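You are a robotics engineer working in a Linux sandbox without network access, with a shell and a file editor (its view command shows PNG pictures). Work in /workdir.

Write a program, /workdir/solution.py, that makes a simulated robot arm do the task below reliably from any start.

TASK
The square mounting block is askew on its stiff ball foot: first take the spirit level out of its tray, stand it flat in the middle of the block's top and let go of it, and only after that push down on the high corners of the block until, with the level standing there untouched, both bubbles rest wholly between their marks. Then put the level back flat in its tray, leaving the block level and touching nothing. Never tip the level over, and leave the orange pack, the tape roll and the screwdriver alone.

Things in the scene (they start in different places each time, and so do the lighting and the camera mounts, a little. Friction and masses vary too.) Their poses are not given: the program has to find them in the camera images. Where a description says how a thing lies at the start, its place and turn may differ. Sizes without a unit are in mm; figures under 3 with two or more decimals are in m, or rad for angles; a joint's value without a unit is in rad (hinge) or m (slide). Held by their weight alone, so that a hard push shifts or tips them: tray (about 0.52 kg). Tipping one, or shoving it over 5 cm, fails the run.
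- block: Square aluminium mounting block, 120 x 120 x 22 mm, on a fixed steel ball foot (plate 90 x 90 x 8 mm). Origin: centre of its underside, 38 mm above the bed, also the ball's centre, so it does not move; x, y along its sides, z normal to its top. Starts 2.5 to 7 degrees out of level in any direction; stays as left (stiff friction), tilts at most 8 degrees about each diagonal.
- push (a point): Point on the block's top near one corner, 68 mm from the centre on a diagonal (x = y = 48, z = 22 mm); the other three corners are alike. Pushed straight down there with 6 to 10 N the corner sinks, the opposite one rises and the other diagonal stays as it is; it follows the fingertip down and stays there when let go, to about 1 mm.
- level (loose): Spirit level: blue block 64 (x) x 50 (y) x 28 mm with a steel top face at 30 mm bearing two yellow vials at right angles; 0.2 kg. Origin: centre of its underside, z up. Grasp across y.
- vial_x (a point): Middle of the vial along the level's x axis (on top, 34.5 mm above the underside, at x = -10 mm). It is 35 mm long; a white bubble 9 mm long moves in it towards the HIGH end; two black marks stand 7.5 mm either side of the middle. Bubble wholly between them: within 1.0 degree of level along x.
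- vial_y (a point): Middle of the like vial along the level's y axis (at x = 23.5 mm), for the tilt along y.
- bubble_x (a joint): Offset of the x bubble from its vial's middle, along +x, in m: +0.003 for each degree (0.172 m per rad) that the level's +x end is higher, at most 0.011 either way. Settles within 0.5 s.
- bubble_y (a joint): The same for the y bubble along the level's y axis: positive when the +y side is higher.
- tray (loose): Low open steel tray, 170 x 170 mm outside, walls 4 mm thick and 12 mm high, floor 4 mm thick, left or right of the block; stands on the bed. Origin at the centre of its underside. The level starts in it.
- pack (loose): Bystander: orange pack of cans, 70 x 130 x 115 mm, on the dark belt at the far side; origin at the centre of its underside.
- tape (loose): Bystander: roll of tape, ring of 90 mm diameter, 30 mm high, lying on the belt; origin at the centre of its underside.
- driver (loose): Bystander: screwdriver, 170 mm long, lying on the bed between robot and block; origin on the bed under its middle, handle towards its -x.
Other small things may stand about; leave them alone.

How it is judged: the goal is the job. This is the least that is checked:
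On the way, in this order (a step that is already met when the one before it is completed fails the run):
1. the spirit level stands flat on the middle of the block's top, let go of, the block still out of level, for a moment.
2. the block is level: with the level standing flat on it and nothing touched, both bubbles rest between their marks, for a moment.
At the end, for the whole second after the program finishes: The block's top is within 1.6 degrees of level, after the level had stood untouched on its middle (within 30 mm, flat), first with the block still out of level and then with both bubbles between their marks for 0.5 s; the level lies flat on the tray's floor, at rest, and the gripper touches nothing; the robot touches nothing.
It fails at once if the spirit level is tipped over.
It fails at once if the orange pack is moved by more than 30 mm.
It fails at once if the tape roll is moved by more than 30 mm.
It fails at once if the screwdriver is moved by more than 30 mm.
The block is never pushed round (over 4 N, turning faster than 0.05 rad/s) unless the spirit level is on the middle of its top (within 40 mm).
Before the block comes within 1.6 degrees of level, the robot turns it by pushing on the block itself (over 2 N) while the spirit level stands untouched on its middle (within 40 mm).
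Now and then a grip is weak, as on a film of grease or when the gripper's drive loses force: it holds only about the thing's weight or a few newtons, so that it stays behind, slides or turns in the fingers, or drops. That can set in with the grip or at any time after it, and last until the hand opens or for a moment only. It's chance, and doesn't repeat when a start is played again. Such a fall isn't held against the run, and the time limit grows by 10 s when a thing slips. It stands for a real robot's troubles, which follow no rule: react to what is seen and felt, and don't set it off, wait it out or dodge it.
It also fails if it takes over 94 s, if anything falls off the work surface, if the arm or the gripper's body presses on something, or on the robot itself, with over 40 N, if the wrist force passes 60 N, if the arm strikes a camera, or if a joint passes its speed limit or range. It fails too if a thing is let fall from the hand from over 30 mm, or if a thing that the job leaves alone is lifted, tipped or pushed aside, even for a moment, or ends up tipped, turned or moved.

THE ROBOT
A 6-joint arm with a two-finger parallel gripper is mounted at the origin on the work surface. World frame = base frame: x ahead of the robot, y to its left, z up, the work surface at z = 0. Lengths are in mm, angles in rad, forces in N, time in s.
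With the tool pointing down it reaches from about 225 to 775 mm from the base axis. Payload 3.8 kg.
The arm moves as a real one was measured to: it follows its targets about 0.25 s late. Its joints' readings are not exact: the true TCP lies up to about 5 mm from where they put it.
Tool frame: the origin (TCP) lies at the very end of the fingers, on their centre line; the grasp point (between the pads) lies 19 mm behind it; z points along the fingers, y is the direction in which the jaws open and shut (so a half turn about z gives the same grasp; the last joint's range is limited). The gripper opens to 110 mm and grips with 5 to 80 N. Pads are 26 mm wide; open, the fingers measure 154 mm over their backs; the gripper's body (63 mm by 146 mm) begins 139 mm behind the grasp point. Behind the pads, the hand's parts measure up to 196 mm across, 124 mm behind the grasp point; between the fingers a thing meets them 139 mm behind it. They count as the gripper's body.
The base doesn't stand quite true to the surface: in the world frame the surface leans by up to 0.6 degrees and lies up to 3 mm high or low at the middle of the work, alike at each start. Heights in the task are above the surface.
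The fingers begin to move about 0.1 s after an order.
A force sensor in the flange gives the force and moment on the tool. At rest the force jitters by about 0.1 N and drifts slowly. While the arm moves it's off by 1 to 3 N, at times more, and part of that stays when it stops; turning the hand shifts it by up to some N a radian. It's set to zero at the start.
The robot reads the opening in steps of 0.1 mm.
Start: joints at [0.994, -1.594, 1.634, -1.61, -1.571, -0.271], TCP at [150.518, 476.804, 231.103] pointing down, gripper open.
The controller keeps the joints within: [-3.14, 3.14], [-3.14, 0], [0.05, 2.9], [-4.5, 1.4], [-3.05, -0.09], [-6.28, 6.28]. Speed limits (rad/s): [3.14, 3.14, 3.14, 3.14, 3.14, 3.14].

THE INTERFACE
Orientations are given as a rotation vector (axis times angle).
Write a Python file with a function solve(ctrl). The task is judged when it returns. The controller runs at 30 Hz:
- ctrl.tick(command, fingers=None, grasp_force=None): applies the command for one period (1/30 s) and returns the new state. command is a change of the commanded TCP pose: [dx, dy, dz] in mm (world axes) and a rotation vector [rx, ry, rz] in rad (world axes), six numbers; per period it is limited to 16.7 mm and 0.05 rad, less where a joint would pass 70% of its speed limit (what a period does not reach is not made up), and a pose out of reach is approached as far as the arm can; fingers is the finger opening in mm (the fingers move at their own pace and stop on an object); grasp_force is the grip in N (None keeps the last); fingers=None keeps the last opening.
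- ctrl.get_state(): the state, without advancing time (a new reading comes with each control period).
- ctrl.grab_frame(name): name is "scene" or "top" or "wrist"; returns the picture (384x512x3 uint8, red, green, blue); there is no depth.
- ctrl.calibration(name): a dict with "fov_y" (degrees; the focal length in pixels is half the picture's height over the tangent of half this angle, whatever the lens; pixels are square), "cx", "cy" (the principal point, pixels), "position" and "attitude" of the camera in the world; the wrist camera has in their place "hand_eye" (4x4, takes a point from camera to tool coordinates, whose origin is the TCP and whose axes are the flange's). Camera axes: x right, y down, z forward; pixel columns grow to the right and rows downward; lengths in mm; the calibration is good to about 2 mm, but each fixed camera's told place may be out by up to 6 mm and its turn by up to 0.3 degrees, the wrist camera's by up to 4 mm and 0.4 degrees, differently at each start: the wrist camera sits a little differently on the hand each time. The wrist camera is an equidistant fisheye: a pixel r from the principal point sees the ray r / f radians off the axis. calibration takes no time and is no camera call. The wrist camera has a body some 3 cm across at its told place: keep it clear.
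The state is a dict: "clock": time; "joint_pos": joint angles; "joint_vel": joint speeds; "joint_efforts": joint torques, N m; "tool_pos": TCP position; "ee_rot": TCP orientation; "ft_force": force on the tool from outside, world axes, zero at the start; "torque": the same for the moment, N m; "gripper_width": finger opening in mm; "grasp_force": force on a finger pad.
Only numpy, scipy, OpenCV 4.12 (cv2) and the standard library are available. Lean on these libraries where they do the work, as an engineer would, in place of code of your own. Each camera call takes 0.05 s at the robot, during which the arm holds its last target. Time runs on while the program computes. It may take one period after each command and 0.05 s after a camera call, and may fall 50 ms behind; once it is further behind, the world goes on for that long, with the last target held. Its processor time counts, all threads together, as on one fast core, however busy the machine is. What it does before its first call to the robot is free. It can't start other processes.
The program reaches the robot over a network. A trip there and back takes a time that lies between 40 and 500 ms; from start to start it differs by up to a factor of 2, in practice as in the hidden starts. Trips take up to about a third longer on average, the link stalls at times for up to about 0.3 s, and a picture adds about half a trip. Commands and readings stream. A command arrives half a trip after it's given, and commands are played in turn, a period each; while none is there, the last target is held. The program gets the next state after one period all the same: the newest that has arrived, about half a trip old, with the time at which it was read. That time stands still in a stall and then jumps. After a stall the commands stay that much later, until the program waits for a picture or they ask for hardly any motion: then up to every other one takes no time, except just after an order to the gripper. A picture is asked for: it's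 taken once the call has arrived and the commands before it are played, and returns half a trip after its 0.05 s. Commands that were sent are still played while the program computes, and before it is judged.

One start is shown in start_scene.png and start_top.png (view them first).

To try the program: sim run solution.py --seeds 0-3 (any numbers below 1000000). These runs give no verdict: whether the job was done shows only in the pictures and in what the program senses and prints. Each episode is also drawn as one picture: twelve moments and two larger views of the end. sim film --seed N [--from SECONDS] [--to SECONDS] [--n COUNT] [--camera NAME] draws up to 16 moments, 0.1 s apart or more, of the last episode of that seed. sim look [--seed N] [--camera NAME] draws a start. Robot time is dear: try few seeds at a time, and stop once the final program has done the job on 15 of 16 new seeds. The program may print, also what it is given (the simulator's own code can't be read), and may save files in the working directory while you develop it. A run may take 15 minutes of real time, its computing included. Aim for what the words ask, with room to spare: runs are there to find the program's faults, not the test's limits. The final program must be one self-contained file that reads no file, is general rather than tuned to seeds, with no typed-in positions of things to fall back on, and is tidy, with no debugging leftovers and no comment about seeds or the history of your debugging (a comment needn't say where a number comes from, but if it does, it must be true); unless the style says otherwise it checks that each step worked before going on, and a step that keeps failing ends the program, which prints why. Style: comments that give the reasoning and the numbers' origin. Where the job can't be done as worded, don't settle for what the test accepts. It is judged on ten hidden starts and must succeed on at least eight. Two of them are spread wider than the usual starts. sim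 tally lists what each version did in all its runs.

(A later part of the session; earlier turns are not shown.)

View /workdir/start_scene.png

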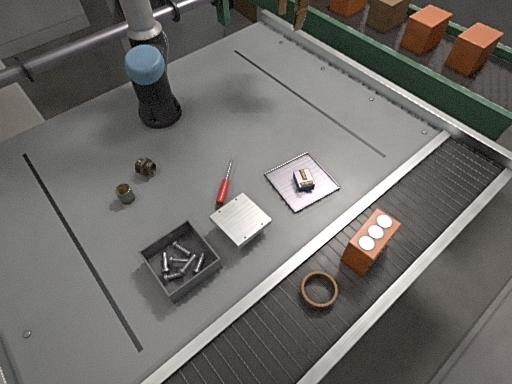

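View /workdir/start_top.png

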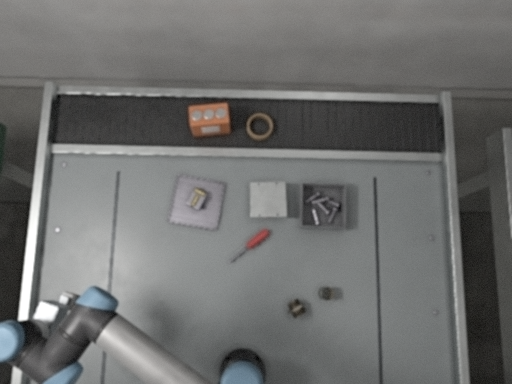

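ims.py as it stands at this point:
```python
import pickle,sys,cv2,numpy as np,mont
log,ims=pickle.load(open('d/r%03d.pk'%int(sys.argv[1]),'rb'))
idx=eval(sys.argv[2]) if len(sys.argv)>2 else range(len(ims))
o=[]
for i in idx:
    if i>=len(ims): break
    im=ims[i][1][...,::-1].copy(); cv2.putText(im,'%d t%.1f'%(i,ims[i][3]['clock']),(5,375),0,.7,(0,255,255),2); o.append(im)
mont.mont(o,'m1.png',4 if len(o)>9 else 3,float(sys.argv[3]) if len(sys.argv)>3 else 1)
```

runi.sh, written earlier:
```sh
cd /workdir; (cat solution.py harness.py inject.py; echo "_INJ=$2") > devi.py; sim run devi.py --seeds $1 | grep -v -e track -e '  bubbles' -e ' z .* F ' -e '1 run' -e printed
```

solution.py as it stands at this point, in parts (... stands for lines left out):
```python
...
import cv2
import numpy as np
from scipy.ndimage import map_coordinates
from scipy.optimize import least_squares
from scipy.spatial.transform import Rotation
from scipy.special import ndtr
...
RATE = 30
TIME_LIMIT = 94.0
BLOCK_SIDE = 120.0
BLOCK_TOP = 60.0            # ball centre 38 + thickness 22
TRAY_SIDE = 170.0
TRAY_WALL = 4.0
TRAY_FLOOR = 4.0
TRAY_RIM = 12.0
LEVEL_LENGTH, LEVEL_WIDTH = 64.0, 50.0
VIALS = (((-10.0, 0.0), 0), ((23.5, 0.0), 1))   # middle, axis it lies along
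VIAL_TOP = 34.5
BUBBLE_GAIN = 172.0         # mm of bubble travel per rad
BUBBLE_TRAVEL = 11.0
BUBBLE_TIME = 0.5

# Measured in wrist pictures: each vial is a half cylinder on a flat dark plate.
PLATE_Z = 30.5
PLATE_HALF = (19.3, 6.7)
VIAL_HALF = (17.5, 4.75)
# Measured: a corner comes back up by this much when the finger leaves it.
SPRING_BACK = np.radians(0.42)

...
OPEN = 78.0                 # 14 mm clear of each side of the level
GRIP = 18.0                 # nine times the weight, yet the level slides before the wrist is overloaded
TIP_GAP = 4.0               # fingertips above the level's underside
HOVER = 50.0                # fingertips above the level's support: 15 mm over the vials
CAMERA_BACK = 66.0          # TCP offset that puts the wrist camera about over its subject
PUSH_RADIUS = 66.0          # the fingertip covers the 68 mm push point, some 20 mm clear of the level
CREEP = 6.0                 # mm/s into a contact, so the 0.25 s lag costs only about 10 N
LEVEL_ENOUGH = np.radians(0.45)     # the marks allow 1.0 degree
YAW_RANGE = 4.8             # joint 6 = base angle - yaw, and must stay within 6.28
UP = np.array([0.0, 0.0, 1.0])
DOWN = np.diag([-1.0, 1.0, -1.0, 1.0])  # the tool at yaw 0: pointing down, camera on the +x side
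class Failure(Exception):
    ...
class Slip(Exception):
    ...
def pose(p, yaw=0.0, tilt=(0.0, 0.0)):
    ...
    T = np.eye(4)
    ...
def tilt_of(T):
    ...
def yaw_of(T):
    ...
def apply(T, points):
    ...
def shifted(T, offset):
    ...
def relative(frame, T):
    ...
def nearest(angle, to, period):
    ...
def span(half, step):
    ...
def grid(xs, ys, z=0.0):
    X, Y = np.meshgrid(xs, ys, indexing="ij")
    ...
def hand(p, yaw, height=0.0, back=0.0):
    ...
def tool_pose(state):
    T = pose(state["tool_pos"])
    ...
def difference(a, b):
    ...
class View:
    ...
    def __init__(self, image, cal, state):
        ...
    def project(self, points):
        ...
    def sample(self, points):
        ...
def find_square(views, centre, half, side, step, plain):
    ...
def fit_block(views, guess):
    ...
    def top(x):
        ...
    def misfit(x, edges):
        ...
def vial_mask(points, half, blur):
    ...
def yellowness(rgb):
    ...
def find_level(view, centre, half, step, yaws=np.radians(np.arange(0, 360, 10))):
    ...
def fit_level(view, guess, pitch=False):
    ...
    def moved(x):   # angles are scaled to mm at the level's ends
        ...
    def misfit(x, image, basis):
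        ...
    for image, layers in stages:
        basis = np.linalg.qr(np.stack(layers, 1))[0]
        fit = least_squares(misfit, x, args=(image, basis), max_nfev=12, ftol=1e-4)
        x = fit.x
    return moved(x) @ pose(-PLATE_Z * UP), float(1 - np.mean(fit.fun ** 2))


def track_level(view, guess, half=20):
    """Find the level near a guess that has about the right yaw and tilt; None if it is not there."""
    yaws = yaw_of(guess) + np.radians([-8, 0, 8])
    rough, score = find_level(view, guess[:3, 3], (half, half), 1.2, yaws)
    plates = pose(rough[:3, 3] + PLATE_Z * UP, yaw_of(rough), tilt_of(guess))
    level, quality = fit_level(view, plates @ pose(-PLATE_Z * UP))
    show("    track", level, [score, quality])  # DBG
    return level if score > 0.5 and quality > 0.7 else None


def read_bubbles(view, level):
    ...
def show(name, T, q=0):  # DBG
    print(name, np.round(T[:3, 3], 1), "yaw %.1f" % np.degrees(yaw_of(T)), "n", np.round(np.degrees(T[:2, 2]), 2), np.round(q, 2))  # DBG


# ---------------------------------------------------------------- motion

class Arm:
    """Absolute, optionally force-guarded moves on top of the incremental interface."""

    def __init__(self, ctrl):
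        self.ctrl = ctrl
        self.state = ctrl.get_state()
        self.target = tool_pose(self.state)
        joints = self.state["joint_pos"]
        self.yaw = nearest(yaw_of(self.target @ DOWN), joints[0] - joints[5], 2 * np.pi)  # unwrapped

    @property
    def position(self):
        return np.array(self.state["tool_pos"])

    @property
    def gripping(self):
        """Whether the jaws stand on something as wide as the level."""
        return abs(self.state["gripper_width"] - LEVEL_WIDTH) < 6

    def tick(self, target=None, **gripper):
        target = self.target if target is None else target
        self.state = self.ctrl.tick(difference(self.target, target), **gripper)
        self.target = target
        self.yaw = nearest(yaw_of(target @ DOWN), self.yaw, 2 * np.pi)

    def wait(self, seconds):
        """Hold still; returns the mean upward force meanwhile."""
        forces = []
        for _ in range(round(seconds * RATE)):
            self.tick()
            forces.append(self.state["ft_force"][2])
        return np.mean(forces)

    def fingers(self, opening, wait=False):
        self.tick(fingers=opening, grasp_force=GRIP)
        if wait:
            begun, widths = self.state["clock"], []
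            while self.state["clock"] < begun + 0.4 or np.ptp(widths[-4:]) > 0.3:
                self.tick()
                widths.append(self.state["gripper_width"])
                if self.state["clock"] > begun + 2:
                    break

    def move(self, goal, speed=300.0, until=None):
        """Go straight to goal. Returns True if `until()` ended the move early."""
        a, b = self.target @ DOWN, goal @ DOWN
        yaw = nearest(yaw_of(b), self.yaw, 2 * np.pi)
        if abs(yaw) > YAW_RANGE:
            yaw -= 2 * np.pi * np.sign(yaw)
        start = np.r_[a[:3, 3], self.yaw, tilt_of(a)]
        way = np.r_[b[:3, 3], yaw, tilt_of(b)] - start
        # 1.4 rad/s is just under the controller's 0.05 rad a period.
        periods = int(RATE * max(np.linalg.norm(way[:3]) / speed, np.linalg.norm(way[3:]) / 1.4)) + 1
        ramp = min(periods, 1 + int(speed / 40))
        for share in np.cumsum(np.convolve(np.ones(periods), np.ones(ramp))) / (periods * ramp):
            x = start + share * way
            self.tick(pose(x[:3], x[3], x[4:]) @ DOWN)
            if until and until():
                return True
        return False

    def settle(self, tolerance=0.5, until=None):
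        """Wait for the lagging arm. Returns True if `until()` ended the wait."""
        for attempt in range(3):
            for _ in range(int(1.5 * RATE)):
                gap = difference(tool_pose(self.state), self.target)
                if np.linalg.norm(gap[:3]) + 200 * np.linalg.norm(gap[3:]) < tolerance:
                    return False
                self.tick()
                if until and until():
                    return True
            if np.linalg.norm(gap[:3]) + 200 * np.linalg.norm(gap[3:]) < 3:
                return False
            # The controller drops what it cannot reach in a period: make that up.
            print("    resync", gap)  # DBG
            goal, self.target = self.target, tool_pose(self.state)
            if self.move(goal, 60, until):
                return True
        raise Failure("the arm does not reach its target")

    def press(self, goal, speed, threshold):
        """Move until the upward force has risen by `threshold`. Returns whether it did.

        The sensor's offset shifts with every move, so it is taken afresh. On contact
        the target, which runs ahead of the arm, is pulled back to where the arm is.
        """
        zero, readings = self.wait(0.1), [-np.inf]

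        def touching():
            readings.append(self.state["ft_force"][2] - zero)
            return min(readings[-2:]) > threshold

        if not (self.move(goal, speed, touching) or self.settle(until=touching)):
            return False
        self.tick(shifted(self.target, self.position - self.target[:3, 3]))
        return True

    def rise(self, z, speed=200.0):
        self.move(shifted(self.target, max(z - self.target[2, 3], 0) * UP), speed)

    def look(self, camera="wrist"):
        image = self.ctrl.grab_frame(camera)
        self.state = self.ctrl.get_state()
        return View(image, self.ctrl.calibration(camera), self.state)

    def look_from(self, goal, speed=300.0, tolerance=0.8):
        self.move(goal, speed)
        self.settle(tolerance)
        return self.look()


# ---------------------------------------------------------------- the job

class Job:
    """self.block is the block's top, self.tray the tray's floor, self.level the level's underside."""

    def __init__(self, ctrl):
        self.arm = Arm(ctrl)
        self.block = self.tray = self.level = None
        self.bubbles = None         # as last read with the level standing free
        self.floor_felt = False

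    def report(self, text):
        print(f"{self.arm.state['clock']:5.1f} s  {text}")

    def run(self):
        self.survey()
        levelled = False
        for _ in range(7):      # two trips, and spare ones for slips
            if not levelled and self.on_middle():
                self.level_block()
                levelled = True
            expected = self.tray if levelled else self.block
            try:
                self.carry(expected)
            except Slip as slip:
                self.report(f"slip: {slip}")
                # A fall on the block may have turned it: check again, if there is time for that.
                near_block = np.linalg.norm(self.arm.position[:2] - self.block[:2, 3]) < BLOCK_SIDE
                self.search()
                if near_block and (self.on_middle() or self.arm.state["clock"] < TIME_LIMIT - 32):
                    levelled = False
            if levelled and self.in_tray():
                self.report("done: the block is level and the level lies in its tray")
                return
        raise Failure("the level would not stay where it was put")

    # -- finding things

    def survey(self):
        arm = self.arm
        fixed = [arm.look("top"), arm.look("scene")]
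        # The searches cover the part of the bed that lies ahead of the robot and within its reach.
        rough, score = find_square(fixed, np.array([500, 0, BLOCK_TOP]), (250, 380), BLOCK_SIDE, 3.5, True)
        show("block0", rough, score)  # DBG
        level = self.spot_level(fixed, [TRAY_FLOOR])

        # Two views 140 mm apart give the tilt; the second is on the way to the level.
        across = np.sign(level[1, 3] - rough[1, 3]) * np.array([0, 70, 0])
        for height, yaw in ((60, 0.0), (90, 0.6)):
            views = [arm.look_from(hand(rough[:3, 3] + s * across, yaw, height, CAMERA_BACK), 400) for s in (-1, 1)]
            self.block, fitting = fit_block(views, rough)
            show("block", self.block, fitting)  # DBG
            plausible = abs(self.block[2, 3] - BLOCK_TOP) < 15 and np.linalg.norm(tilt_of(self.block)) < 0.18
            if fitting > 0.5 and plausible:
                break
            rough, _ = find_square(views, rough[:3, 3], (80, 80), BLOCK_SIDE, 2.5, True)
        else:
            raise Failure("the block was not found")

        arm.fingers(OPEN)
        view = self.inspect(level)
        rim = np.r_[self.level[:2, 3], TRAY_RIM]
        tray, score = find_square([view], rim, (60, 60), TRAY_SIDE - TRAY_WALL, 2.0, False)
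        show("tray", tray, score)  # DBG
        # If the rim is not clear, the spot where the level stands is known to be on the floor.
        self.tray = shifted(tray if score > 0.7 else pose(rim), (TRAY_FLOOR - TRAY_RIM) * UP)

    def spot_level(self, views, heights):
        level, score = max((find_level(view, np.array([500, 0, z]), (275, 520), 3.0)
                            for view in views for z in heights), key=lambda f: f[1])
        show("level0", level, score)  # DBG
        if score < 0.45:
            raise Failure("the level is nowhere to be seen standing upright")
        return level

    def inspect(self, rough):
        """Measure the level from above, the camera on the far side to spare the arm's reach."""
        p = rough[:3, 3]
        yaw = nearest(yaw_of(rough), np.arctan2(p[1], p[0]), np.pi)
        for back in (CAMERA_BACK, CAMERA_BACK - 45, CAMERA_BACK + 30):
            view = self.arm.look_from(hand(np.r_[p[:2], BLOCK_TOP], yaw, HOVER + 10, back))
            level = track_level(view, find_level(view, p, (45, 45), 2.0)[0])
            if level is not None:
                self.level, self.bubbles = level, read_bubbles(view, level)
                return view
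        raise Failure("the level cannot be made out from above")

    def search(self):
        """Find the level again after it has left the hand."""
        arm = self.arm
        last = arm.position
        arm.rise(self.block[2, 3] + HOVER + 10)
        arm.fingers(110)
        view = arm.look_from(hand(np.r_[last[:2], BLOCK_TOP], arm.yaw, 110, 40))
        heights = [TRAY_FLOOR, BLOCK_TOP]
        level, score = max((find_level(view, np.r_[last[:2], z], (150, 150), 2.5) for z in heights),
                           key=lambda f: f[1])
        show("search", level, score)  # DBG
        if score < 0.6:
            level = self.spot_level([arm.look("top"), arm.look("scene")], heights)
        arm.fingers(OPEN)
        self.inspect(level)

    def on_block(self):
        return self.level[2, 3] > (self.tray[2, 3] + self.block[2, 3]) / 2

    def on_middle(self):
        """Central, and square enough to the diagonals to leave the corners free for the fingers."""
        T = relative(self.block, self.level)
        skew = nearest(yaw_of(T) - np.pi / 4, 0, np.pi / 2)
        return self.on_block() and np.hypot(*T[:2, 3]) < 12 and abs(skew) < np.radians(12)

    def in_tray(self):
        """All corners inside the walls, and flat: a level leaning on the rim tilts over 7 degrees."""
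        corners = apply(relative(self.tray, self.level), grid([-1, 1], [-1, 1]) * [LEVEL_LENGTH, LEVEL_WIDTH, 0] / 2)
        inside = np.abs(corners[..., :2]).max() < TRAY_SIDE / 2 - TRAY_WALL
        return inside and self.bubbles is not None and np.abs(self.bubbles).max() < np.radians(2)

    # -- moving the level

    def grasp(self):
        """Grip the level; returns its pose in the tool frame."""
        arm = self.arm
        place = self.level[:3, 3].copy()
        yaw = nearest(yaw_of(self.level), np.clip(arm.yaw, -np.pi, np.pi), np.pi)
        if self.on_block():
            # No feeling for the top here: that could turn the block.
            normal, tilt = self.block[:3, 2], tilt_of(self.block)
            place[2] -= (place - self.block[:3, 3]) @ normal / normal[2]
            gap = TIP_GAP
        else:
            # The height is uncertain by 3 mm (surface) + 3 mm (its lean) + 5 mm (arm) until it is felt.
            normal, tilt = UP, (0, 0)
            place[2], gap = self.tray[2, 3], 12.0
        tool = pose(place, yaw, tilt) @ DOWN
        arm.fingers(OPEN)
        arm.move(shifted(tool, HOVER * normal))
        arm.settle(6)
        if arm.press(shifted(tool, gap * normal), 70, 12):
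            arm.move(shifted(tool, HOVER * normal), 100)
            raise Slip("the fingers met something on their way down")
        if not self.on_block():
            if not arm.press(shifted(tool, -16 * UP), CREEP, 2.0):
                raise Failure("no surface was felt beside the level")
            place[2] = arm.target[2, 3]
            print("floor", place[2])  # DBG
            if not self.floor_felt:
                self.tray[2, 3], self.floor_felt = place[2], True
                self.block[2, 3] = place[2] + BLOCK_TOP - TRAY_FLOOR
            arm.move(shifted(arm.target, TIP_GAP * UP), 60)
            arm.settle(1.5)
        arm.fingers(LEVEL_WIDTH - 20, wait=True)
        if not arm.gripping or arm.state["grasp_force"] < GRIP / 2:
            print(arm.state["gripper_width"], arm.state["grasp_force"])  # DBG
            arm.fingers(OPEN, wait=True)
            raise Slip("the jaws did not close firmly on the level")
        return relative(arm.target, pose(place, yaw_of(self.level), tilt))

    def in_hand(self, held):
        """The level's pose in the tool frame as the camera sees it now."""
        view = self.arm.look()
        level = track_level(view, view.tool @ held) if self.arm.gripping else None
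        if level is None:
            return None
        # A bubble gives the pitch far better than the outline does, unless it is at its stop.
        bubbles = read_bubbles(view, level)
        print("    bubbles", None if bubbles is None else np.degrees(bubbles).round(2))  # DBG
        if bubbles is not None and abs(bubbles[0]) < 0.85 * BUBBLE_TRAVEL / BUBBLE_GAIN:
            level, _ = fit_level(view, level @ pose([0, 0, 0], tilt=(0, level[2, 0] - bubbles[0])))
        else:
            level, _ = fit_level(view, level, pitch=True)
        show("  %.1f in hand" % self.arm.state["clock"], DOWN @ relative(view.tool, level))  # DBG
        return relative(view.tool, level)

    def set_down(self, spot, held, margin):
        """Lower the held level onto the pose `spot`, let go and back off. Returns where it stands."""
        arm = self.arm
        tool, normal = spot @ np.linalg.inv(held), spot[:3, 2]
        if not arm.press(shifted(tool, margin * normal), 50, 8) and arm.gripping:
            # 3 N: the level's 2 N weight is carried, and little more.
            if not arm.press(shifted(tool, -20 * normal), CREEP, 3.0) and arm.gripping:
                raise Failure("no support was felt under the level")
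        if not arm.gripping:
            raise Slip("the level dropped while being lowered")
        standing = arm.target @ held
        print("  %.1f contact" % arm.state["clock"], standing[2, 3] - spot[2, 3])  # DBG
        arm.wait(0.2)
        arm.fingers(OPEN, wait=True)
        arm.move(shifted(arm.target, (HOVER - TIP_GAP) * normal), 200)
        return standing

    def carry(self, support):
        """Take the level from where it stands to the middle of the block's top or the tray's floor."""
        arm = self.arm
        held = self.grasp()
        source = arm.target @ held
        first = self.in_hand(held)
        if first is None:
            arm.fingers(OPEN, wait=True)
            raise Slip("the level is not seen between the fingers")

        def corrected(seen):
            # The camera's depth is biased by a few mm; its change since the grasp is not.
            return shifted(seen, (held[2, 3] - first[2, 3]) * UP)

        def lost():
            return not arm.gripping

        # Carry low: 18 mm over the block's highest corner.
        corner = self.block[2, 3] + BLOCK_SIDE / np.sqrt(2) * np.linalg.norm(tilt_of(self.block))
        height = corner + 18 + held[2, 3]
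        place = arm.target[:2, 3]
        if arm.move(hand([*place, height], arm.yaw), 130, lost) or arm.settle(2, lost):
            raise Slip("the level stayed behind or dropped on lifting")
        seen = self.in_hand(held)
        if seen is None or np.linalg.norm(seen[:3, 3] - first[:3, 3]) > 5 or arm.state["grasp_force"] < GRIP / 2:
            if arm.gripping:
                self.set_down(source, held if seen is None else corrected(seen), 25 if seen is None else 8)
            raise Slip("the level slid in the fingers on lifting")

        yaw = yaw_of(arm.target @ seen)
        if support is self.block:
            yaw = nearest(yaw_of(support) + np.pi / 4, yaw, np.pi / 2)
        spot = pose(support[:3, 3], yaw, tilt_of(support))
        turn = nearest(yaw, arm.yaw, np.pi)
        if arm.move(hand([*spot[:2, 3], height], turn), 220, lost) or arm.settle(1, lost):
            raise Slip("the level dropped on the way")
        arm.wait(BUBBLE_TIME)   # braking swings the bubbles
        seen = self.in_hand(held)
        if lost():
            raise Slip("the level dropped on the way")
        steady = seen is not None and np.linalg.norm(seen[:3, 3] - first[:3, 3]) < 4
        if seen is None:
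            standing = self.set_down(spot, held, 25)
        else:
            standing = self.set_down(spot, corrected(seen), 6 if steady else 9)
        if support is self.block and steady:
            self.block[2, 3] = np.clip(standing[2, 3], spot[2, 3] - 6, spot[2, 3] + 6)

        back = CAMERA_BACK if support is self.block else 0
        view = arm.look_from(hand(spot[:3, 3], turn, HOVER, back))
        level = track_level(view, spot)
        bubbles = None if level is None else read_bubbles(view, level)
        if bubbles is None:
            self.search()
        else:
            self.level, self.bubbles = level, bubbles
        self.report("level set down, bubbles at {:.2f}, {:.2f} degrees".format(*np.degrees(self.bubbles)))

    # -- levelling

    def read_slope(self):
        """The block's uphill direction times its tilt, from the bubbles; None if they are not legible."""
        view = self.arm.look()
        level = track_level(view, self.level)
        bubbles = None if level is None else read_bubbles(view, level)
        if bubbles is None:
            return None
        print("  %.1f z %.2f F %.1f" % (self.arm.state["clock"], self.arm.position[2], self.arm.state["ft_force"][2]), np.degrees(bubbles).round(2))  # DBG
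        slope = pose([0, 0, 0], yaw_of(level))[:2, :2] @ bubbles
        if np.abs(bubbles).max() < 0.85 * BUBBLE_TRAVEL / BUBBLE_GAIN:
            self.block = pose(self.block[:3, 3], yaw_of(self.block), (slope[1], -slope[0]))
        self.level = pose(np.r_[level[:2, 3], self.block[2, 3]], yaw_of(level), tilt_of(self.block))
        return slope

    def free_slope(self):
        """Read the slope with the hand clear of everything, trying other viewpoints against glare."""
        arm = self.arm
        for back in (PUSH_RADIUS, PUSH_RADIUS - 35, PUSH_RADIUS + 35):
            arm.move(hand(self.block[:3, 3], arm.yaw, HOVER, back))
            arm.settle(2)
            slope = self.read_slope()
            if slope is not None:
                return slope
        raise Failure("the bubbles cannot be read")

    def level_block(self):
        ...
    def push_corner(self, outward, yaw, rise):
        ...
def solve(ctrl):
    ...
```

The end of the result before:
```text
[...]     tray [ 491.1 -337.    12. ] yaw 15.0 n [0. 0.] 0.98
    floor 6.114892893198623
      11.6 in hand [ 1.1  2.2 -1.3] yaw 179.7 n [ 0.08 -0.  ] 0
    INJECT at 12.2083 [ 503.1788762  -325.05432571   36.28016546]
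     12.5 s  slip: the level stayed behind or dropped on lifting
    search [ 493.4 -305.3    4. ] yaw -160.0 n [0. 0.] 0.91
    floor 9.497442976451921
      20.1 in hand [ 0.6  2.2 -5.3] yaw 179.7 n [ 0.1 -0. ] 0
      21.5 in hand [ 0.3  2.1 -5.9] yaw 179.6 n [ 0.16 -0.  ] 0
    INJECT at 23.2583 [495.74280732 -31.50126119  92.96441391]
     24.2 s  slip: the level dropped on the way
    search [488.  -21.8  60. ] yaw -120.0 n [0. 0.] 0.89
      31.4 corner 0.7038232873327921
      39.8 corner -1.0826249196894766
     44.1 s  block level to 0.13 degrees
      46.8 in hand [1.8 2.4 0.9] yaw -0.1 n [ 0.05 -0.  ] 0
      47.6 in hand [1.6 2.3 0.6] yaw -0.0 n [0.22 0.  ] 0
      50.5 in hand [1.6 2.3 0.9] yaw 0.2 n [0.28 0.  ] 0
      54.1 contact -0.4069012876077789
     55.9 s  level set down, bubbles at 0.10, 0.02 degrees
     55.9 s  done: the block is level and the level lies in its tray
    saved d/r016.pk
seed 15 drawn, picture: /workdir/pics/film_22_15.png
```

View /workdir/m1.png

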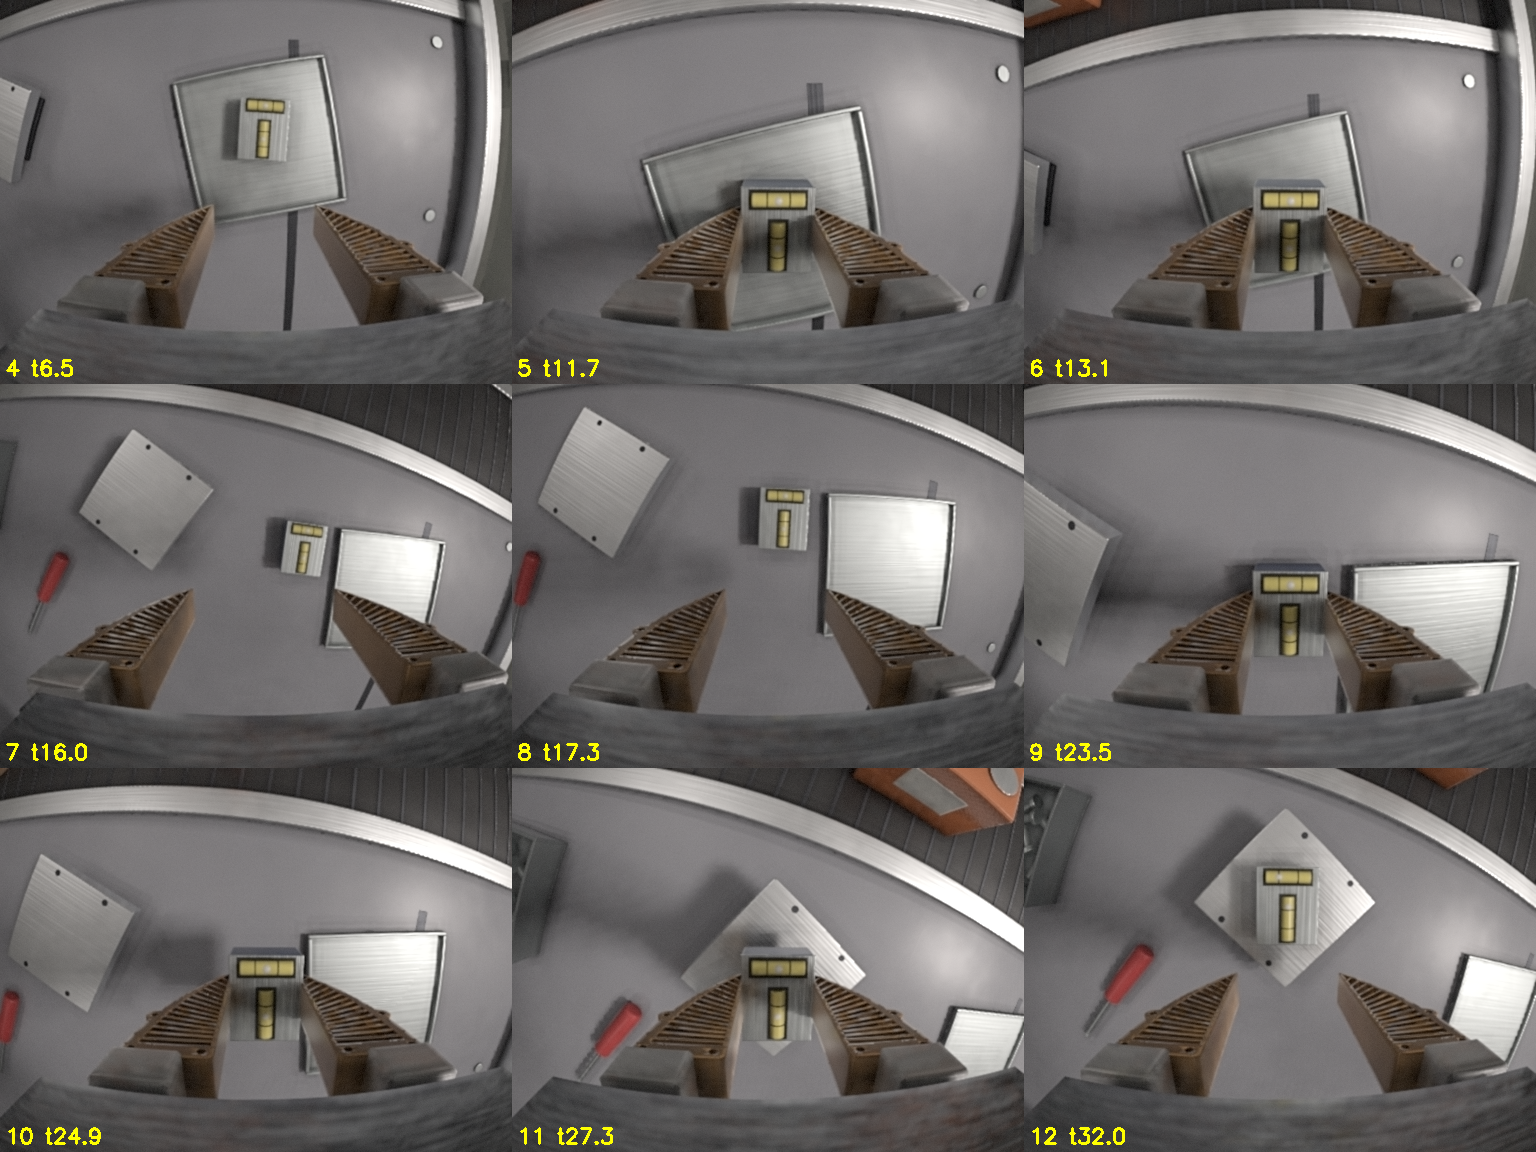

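```bash
cd /workdir; sim film --seed 14 --from 35.2 --to 36.4 --n 8 --camera wrist; python3 ims.py 15 "range(-7,-1)"
```

View /workdir/m1.png

```text
picture: /workdir/pics/part_0_14.png
```

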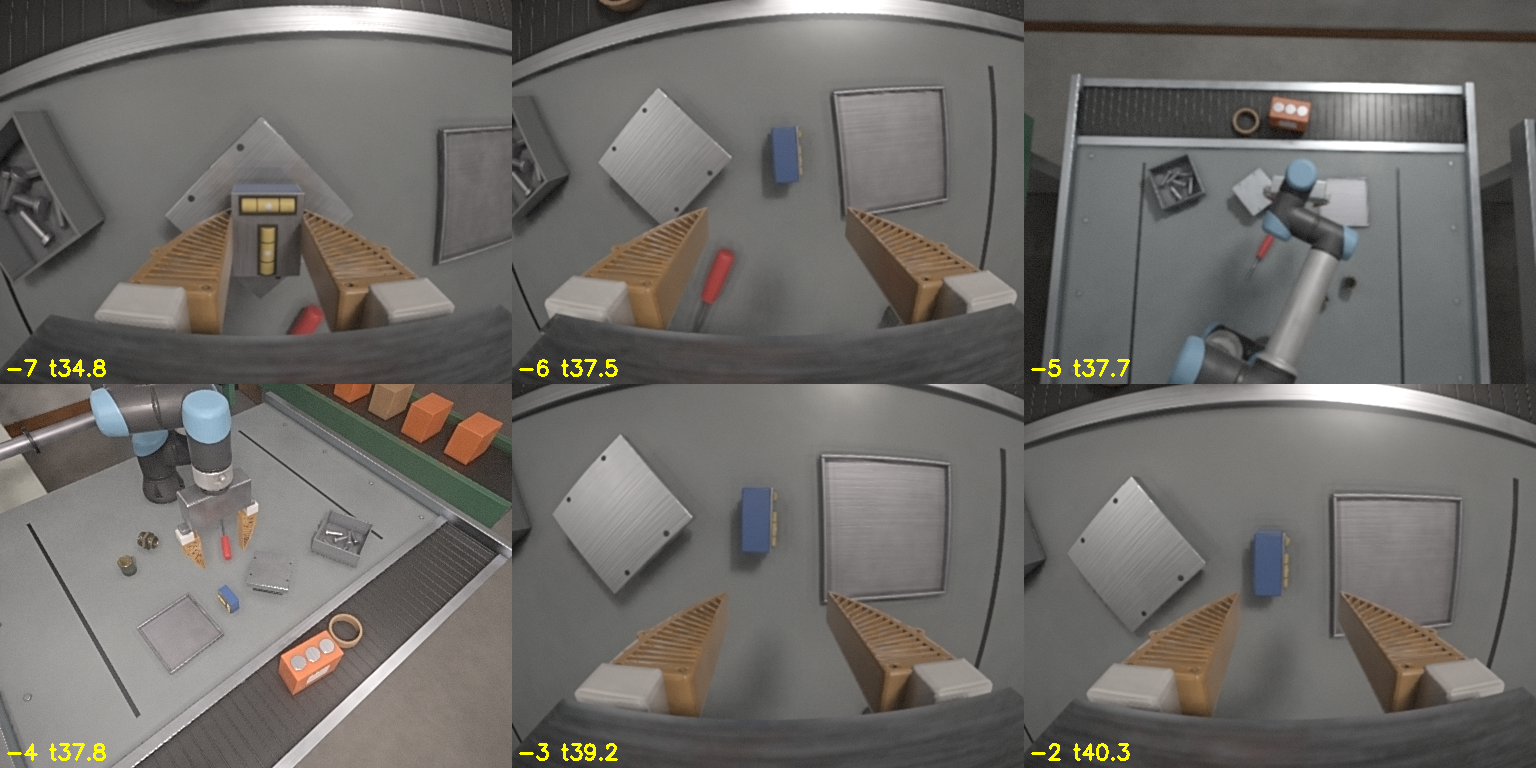

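```bash
cd /workdir; python3 - <<'E'
s=open('solution.py').read()
def rep(a,b):
    global s
    assert s.count(a)==1,a
    s=s.replace(a,b)
def cut(a,b,new):
    global s
    i=s.index(a); j=s.index(b,i); s=s[:i]+new+s[j:]
cut("    def fingers(self","    def move(self",'''    def fingers(self, opening, wait=False):
        """Order the jaws; with `wait`, stay until they are there or have gripped something."""
        closing = opening < self.state["gripper_width"]
        self.tick(fingers=opening, grasp_force=GRIP)
        if wait:
            for _ in range(int(1.5 * RATE)):
                self.tick()
                if abs(self.state["gripper_width"] - opening) < 2 or (closing and self.firm):
                    break
            self.wait(0.15)

''')
rep('''    def tick(self, target''','''    @property
    def firm(self):
        return self.gripping and self.state["grasp_force"] > GRIP / 2

    def tick(self, target''')
cut("    def settle(self","    def press(self",'''    def settle(self, tolerance=0.5, until=None):
        """Wait for the lagging arm. Returns True if `until()` ended the wait."""
        def gap():      # turns count by what they do at the camera, some 200 mm up the hand
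            d = difference(tool_pose(self.state), self.target)
            return np.linalg.norm(d[:3]) + 200 * np.linalg.norm(d[3:])

        for _ in range(3):
            for _ in range(int(1.5 * RATE)):
                if gap() < tolerance:
                    return False
                self.tick()
                if until and until():
                    return True
            # The controller drops what it cannot reach in a period: make that up.
            print("    resync", gap())  # DBG
            goal, self.target = self.target, tool_pose(self.state)
            if self.move(goal, 60, until):
                return True
        raise Failure("the arm does not reach its target")

''')
rep('''def track_level(view, guess, half=20):''','''def track_level(view, guess, pitch=False):''')
rep("(half, half), 1.2, yaws)","(20, 20), 1.2, yaws)")
rep("plates @ pose(-PLATE_Z * UP))\n    show","plates @ pose(-PLATE_Z * UP), pitch)\n    show")
rep("BUBBLE_TIME = 0.5\n","BUBBLE_TIME = 0.5\nBUBBLE_RANGE = 0.85 * BUBBLE_TRAVEL / BUBBLE_GAIN   # beyond this the bubble may be at its stop\n")
rep("np.abs(bubbles).max() < 0.85 * BUBBLE_TRAVEL / BUBBLE_GAIN","np.abs(bubbles).max() < BUBBLE_RANGE")
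rep("level = self.spot_level(fixed, [TRAY_FLOOR])","level = self.spot_level(fixed)")
cut("    def spot_level(self","    def on_block(self",'''    def spot_level(self, views, centre=(500, 0), half=(275, 520)):
        """Rough pose of the level, standing low down or, once that is known, on the block."""
        found = [find_level(view, np.r_[centre, TRAY_FLOOR], half, 3.0) for view in views]
        if self.block is not None:
            found += [find_level(view, self.block[:3, 3], (60, 60), 3.0) for view in views]
        level, score = max(found, key=lambda f: f[1])
        show("level0", level, score)  # DBG
        if score < 0.45:
            raise Failure("the level is nowhere to be seen standing upright")
        return level

    def inspect(self, rough):
        """Measure the level from above, the camera on the far side to spare the arm's reach."""
        p = rough[:3, 3]
        yaw = nearest(yaw_of(rough), np.arctan2(p[1], p[0]), np.pi)
        for back in (CAMERA_BACK, CAMERA_BACK - 45, CAMERA_BACK + 30):      # glare moves with the viewpoint
            view = self.arm.look_from(hand(np.r_[p[:2], BLOCK_TOP], yaw, HOVER + 10, back))
            if self.measure_level(view, find_level(view, p, (45, 45), 2.0)[0]):
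                return view
        raise Failure("the vials cannot be made out from above; the level may have fallen over")

    def measure_level(self, view, guess):
        """Update the free-standing level's pose and bubbles; returns whether both were seen."""
        level = track_level(view, guess)
        bubbles = None if level is None else read_bubbles(view, level)
        if bubbles is not None:
            self.level, self.bubbles = level, bubbles
        return bubbles is not None

    def search(self):
        """Find the level again near where it left the hand."""
        arm = self.arm
        last = arm.position[:2]
        arm.rise(self.block[2, 3] + HOVER + 10)
        arm.fingers(110)    # wide open, the fingers hide least
        views = [arm.look_from(hand(np.r_[last, BLOCK_TOP], arm.yaw, 110, 40)), arm.look("scene")]
        arm.fingers(OPEN)
        self.inspect(self.spot_level(views, last, (200, 200)))

''')
rep("self.bubbles is not None and np.abs","np.abs")
rep('''        arm.move(shifted(tool, HOVER * normal))
        arm.settle(6)
        if arm.press(shifted(tool, gap * normal), 70, 12):
            arm.move(shifted(tool, HOVER * normal), 100)
''','''        over = shifted(tool, max(HOVER, self.clear_height() - place[2]) * normal)
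        arm.fingers(OPEN)
        arm.move(over)
        arm.settle(6)
        if arm.press(shifted(tool, gap * normal), 70, 12):
            arm.move(over, 100)
''')
rep('''        arm.fingers(OPEN)
        over =''','''        over =''')
rep('''        if not arm.gripping or arm.state["grasp_force"] < GRIP / 2:
''','''        if not arm.firm:
''')
rep('''    def grasp(self):''','''    def clear_height(self):
        """18 mm over the block's highest corner: low, so that a fall is short."""
        return self.block[2, 3] + BLOCK_SIDE / np.sqrt(2) * np.linalg.norm(tilt_of(self.block)) + 18

    def grasp(self):''')
cut("    def in_hand(self","    def set_down(self",'''    def in_hand(self, held):
        """The level's pose in the tool frame as the camera sees it now, or None."""
        view = self.arm.look()
        level = track_level(view, view.tool @ held, pitch=True) if self.arm.gripping else None
        if level is None:
            return None
        # Within its range the bubble gives the pitch far better than the outline does.
        bubbles = read_bubbles(view, level)
        print("    bubbles", None if bubbles is None else np.degrees(bubbles).round(2))  # DBG
        if bubbles is not None and abs(bubbles[0]) < BUBBLE_RANGE:
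            plates = level @ pose(PLATE_Z * UP, tilt=(0, level[2, 0] - bubbles[0]))
            level, _ = fit_level(view, plates @ pose(-PLATE_Z * UP))
        show("  %.1f in hand" % self.arm.state["clock"], DOWN @ relative(view.tool, level))  # DBG
        return relative(view.tool, level)

    def check_hold(self, held, first):
        """Compare with the picture taken at the grasp: (pose in the tool frame, mm it is unsure by).

        The camera's depth is biased by a few mm and scatters by up to 3, so the
        felt depth `held` stands unless the picture has changed by more than that.
        """
        seen = self.in_hand(held)
        if seen is None:
            return held, 20.0       # it may hang by the very tips
        change = seen[:3, 3] - first[:3, 3]
        slid = np.linalg.norm(change) > 4
        seen[2, 3] = held[2, 3] + (change[2] if slid else 0)
        return seen, 3.0 if slid else 0.0

''')
rep('''    def set_down(self, spot, held, margin):''','''    def set_down(self, spot, held, doubt):''')
rep("shifted(tool, margin * normal), 50, 8)","shifted(tool, (6 + doubt) * normal), 50, 8)")
cut("        def corrected(seen):","    # -- levelling",'''        def lost():
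            return not arm.gripping

        height = self.clear_height() + held[2, 3]
        if arm.move(hand([*arm.target[:2, 3], height], arm.yaw), 130, lost) or arm.settle(2, lost):
            raise Slip("the level stayed behind or dropped on lifting")
        hold, doubt = self.check_hold(held, first)
        if doubt or not arm.firm:
            if arm.gripping:
                self.set_down(source, hold, doubt)
            raise Slip("the level slid in the fingers on lifting")

        yaw = yaw_of(arm.target @ hold)
        if support is self.block:
            yaw = nearest(yaw_of(support) + np.pi / 4, yaw, np.pi / 2)
        spot = pose(support[:3, 3], yaw, tilt_of(support))
        turn = nearest(yaw, arm.yaw, np.pi)
        if not (arm.move(hand([*spot[:2, 3], height], turn), 220, lost) or arm.settle(1, lost)):
            arm.wait(BUBBLE_TIME)   # braking swings the bubbles
            hold, doubt = self.check_hold(held, first)
        if lost():
            raise Slip("the level dropped on the way")
        standing = self.set_down(spot, hold, doubt)
        if support is self.block and not doubt and standing[2, 3] > spot[2, 3] - 4:
            # Much lower would mean that the level gave way in the fingers, not that the block is there.
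            self.block[2, 3] = standing[2, 3]

        view = arm.look_from(hand(spot[:3, 3], turn, HOVER, CAMERA_BACK if support is self.block else 0))
        if not self.measure_level(view, spot):
            self.search()
        self.report("level set down, bubbles at {:.2f}, {:.2f} degrees".format(*np.degrees(self.bubbles)))

''')
cut("        view = self.arm.look()\n        level = track_level(view, self.level)","    def free_slope",'''        if not self.measure_level(self.arm.look(), self.level):
            return None
        print("  %.1f z %.2f F %.1f" % (self.arm.state["clock"], self.arm.position[2], self.arm.state["ft_force"][2]), np.degrees(self.bubbles).round(2))  # DBG
        yaw = yaw_of(self.level)
        slope = pose([0, 0, 0], yaw)[:2, :2] @ self.bubbles
        if np.abs(self.bubbles).max() < BUBBLE_RANGE:
            self.block = pose(self.block[:3, 3], yaw_of(self.block), (slope[1], -slope[0]))
        self.level = pose(np.r_[self.level[:2, 3], self.block[2, 3]], yaw, tilt_of(self.block))
        return slope

''')
rep('''            expected = self.tray if levelled else self.block
            try:
                self.carry(expected)''','''            try:
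                self.carry(self.tray if levelled else self.block)''')
open('solution.py','w').write(s)
E
cat > t3.py <<'E'
import pickle,glob
import solution as S
from solution import *
for f in sorted(glob.glob('d/r0*.pk'))[1:]:
    log,ims=pickle.load(open(f,'rb'))
    V=[View(*i[1:]) for i in ims[:2]]
    b,q=find_square(V, np.array([500, 0, BLOCK_TOP]), (250, 380), BLOCK_SIDE, 3.5, True)
    y=b[1,3]; o=[]
    for lo,hi in ((-380,y-70),(y+70,380)):
        o.append(find_square(V, np.array([500, (lo+hi)/2, BLOCK_TOP]), (250, (hi-lo)/2), BLOCK_SIDE, 3.5, True)[1])
    L=[find_level(v,np.array([500,0,4.]),(275,520),3.) for v in V]
    y=L[1][0][1,3]
    F=[max(find_level(v,np.array([500,(lo+hi)/2,4.]),(275,(hi-lo)/2),3.)[1] for lo,hi in ((-520,y-70),(y+70,520))) for v in V]
    print(f,'block %.2f next %.2f'%(q,max(o)),'level',np.round([l[1] for l in L],2),'next',np.round(F,2))
E
OMP_NUM_THREADS=1 python3 t3.py; sed -i 's/fingers=54/fingers=_W/' inject.py; sed -i 's/echo "_INJ=$2"/echo "_INJ=$2;_W=$3"/' runi.sh; bash runi.sh 16 "[(1,30,1),(3,60,1)]" 52
```

```text
d/r001.pk block 0.86 next 0.44 level [0.68 0.78] next [0.42 0.54]
d/r002.pk block 0.76 next 0.42 level [0.66 0.78] next [0.49 0.56]
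d/r003.pk block 0.71 next 0.44 level [0.74 0.75] next [0.46 0.54]
d/r004.pk block 0.85 next 0.50 level [0.74 0.85] next [0.46 0.55]
d/r005.pk block 0.90 next 0.45 level [0.75 0.8 ] next [0.42 0.49]
d/r006.pk block 0.88 next 0.47 level [0.8  0.55] next [0.8  0.28]
d/r007.pk block 0.89 next 0.43 level [0.77 0.71] next [0.32 0.57]
d/r008.pk block 0.84 next 0.50 level [0.66 0.73] next [0.42 0.55]
d/r009.pk block 0.77 next 0.42 level [0.73 0.85] next [0.48 0.41]
d/r010.pk block 0.78 next 0.48 level [0.63 0.81] next [0.44 0.56]
d/r011.pk block 0.88 next 0.46 level [0.75 0.82] next [0.38 0.54]
d/r012.pk block 0.77 next 0.49 level [0.67 0.72] next [0.42 0.53]
d/r013.pk block 0.85 next 0.43 level [0.8  0.75] next [0.34 0.39]
d/r014.pk block 0.74 next 0.49 level [0.86 0.66] next [0.43 0.49]
d/r015.pk block 0.77 next 0.46 level [0.77 0.84] next [0.33 0.22]
d/r016.pk block 0.81 next 0.43 level [0.76 0.78] next [0.35 0.44]
seed 16: ran (52.99 s, 1.07 s of it while the program computed)
  peaks (forces smoothed over 0.04 s; joint_speed as a share of its limit): {'wrist_N': 14.84, 'joint_speed': 0.54}
    block0 [486.  108.5  60. ] yaw 35.0 n [0. 0.] 0.76
    level0 [ 410. -192.    4.] yaw 60.0 n [0. 0.] 0.73
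    block [476.5 106.7  61.6] yaw 35.7 n [ 2.91 -4.51] 0.99
    tray [ 412.3 -179.2   12. ] yaw 10.0 n [0. 0.] 0.96
    floor 5.037771824351555
      12.4 in hand [ 0.9 -0.6 -0.7] yaw -0.0 n [ 0.02 -0.  ] 0
    INJECT at 13.0 [ 414.47855462 -191.37389593   38.256006  ]
      13.7 in hand [ 0.4 -0.9 -4.4] yaw 0.2 n [0.6 0. ] 0
      16.6 in hand [ 0.6 -0.9 -3.3] yaw 0.0 n [0.6 0. ] 0
      18.7 contact 3.248214741838936
     21.0 s  level set down, bubbles at 3.70, 3.66 degrees
      25.8 corner -1.8658600571905843
      34.6 corner -2.002557166836726
     40.1 s  block level to 0.13 degrees
      42.7 in hand [ 0.3 -1.1 -5.5] yaw -179.9 n [-0.22  0.03] 0
      43.6 in hand [ 0.1 -1.1 -6.1] yaw -179.9 n [-0.22  0.03] 0
      46.5 in hand [-0.3 -1.1 -6.5] yaw -179.9 n [0.1  0.02] 0
      49.8 contact 1.9154443468773588
     51.6 s  level set down, bubbles at 0.08, 0.00 degrees
     51.6 s  done: the block is level and the level lies in its tray
    saved d/r017.pk
seed 16 drawn, picture: /workdir/pics/film_23_16.png
```

```bash
cd /workdir; python3 - <<'E'
s=open('solution.py').read()
def rep(a,b):
    global s
    assert s.count(a)==1,a
    s=s.replace(a,b)
def cut(a,b,new):
    global s
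    i=s.index(a); j=s.index(b,i); s=s[:i]+new+s[j:]
rep("(6 + doubt) * normal","(8 + doubt) * normal")
rep("level = self.spot_level(fixed)","candidates = self.spot_level(fixed, (500, 0), (275, 520))")
rep("np.sign(level[1, 3] - rough[1, 3])","np.sign(candidates[0][1, 3] - rough[1, 3])")
rep("view = self.inspect(level)","view = self.inspect(candidates)")
cut("    def spot_level(self","    def measure_level",'''    def spot_level(self, views, centre, half):
        """Rough poses where the level may stand, likeliest first: low down or, later, on the block."""
        found = [find_level(view, np.r_[centre, TRAY_FLOOR], half, 3.0) for view in views]
        if self.block is not None:
            found += [find_level(view, self.block[:3, 3], (60, 60), 3.0) for view in views]
        print("level0", [(np.round(l[:3, 3]), round(q, 2)) for l, q in found])  # DBG
        candidates = [level for level, score in sorted(found, key=lambda f: -f[1]) if score > 0.45]
        if not candidates:
            raise Failure("the level is nowhere to be seen standing upright")
        return candidates

    def inspect(self, candidates):
        """Measure the level from above, the camera on the far side to spare the arm's reach."""
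        for rough in candidates:
            p = rough[:3, 3]
            yaw = nearest(yaw_of(rough), np.arctan2(p[1], p[0]), np.pi)
            for back in (CAMERA_BACK, CAMERA_BACK - 45, CAMERA_BACK + 30):  # glare moves with the viewpoint
                view = self.arm.look_from(hand(np.r_[p[:2], BLOCK_TOP], yaw, HOVER + 10, back))
                guess, score = find_level(view, p, (45, 45), 2.0)
                if score < 0.45:
                    break
                if self.measure_level(view, guess):
                    return view
        raise Failure("the vials cannot be made out from above; the level may have fallen over")

''')
open('solution.py','w').write(s)
E
bash runi.sh 17 "[(1,30,1),(2,75,1)]" 62;  bash runi.sh 18 "[(1,80,1),(2,22,1)]" 58
```

```text
seed 17: ran (63.46 s, 0.82 s of it while the program computed)
  peaks (forces smoothed over 0.04 s; joint_speed as a share of its limit): {'wrist_N': 56.46, 'joint_speed': 0.43}
    block0 [598.  -87.5  60. ] yaw 45.0 n [0. 0.] 0.73
    level0 [(array([ 518., -354.,    4.]), 0.68), (array([ 530., -357.,    4.]), 0.83)]
    block [598.9 -87.3  63.5] yaw 42.8 n [-1.3  -3.75] 1.0
    tray [ 524.4 -351.7   12. ] yaw 75.0 n [0. 0.] 0.99
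    floor 6.857961673129805
      12.6 in hand [ 1.4 -1.1  1.6] yaw -180.0 n [0.16 0.  ] 0
    INJECT at 13.2333 [ 526.45127131 -357.72906026   34.52647842]
     13.5 s  slip: the level stayed behind or dropped on lifting
    level0 [(array([ 533., -352.,    4.]), 0.89), (array([ 536., -352.,    4.]), 0.8), (array([ 656., -138.,   63.]), 0.1), (array([596., -30.,  63.]), 0.17)]
    floor 6.930989148431651
      22.5 in hand [ 1.4 -1.   1. ] yaw -180.0 n [0.12 0.  ] 0
      23.9 in hand [ 1.4 -1.   0.8] yaw -179.9 n [0.08 0.  ] 0
    INJECT at 24.825 [ 556.57764037 -259.82618829   90.57258711]
     25.1 s  slip: the level dropped on the way
    level0 [(array([ 575., -185.,    4.]), 0.88), (array([ 581., -188.,    4.]), 0.76), (array([ 566., -147.,   63.]), 0.31), (array([ 548., -126.,   63.]), 0.31)]
     30.7 s  slip: the fingers met something on their way down
        resync 5.7043003503764
    level0 [(array([ 576., -187.,    4.]), 0.89), (array([ 579., -190.,    4.]), 0.75), (array([ 566., -147.,   63.]), 0.34), (array([542., -42.,  63.]), 0.29)]
     37.5 s  slip: the fingers met something on their way down
        resync 4.958123473587789
    level0 [(array([ 578., -188.,    4.]), 0.89), (array([ 581., -191.,    4.]), 0.75), (array([ 566., -147.,   63.]), 0.33), (array([ 596., -147.,   63.]), 0.27)]
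     44.2 s  slip: the fingers met something on their way down
        resync 4.962991928768289
    level0 [(array([ 578., -188.,    4.]), 0.89), (array([ 581., -191.,    4.]), 0.75), (array([ 566., -147.,   63.]), 0.33), (array([ 596., -147.,   63.]), 0.27)]
     50.9 s  slip: the fingers met something on their way down
        resync 4.962409952069187
    level0 [(array([ 578., -188.,    4.]), 0.89), (array([ 581., -191.,    4.]), 0.75), (array([ 566., -147.,   63.]), 0.33), (array([542., -54.,  63.]), 0.26)]
     57.6 s  slip: the fingers met something on their way down
        resync 4.958335666012061
    level0 [(array([ 578., -188.,    4.]), 0.89), (array([ 581., -188.,    4.]), 0.75), (array([ 566., -147.,   63.]), 0.33), (array([542., -54.,  63.]), 0.32)]
     62.0 s  stopped: the level would not stay where it was put
    saved d/r018.pk
seed 17 drawn, picture: /workdir/pics/film_24_17.png
seed 18: ran (83.27 s, 1.35 s of it while the program computed)
  peaks (forces smoothed over 0.04 s; joint_speed as a share of its limit): {'wrist_N': 13.67, 'joint_speed': 0.48}
    block0 [503.5  56.   60. ] yaw 30.0 n [0. 0.] 0.8
    level0 [(array([536., 339.,   4.]), 0.69), (array([542., 336.,   4.]), 0.69)]
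    block [498.7  53.2  62.7] yaw 30.0 n [-5.45  1.63] 1.0
    tray [520.5 339.3  12. ] yaw 80.0 n [0. 0.] 0.98
    floor 7.657914423926729
      12.2 in hand [ 1.2 -1.6  1.5] yaw -0.0 n [0.01 0.  ] 0
      13.6 in hand [ 1.3 -1.6 -1.6] yaw -0.1 n [0.12 0.  ] 0
    INJECT at 14.7083 [517.47273478 193.44964673  94.17449293]
     15.0 s  slip: the level dropped on the way
    level0 [(array([480., 145.,   4.]), 0.87), (array([486., 166.,   4.]), 0.59), (array([478., 113.,  64.]), 0.38), (array([520., 110.,  64.]), 0.53)]
    floor 2.1622731670992055
      26.4 in hand [-1.8 -2.8 -8.1] yaw -179.5 n [-0.79  0.07] 0
    INJECT at 26.75 [474.64663982 150.48171336   9.67007171]
      27.8 in hand [  0.   -1.7 -19.1] yaw -178.5 n [-0.53  0.09] 0
      28.8 contact 53.3441901223647
     29.9 s  slip: the level slid in the fingers on lifting
    level0 [(array([479., 160.,   4.]), 0.88), (array([494., 148.,   4.]), 0.68), (array([484., 113.,  64.]), 0.34), (array([526., 113.,  64.]), 0.68)]
    floor 2.01128298844034
      39.5 in hand [ 1.6 -2.4 -0.3] yaw -179.5 n [-0.02  0.04] 0
      40.9 in hand [ 1.4 -2.3 -0.6] yaw -179.6 n [0.01 0.03] 0
      43.0 in hand [ 1.6 -2.2 -0.3] yaw -179.7 n [-0.47  0.02] 0
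      45.5 contact 2.618650088085886
     47.8 s  level set down, bubbles at -3.43, -3.68 degrees
      53.0 corner -4.34613651741877
      63.6 corner 1.0189399062876259
     70.5 s  block level to 0.08 degrees
      73.1 in hand [ 1.3 -1.5 -1.7] yaw 0.1 n [ 0.07 -0.  ] 0
      74.0 in hand [ 1.2 -1.6 -2.1] yaw -0.0 n [0.23 0.  ] 0
      76.8 in hand [ 0.8 -1.6 -3.2] yaw 0.1 n [0.4 0. ] 0
      80.1 contact 3.5946307188151225
     81.8 s  level set down, bubbles at 0.10, 0.02 degrees
     81.8 s  done: the block is level and the level lies in its tray
    saved d/r019.pk
seed 18 drawn, picture: /workdir/pics/film_25_18.png
```

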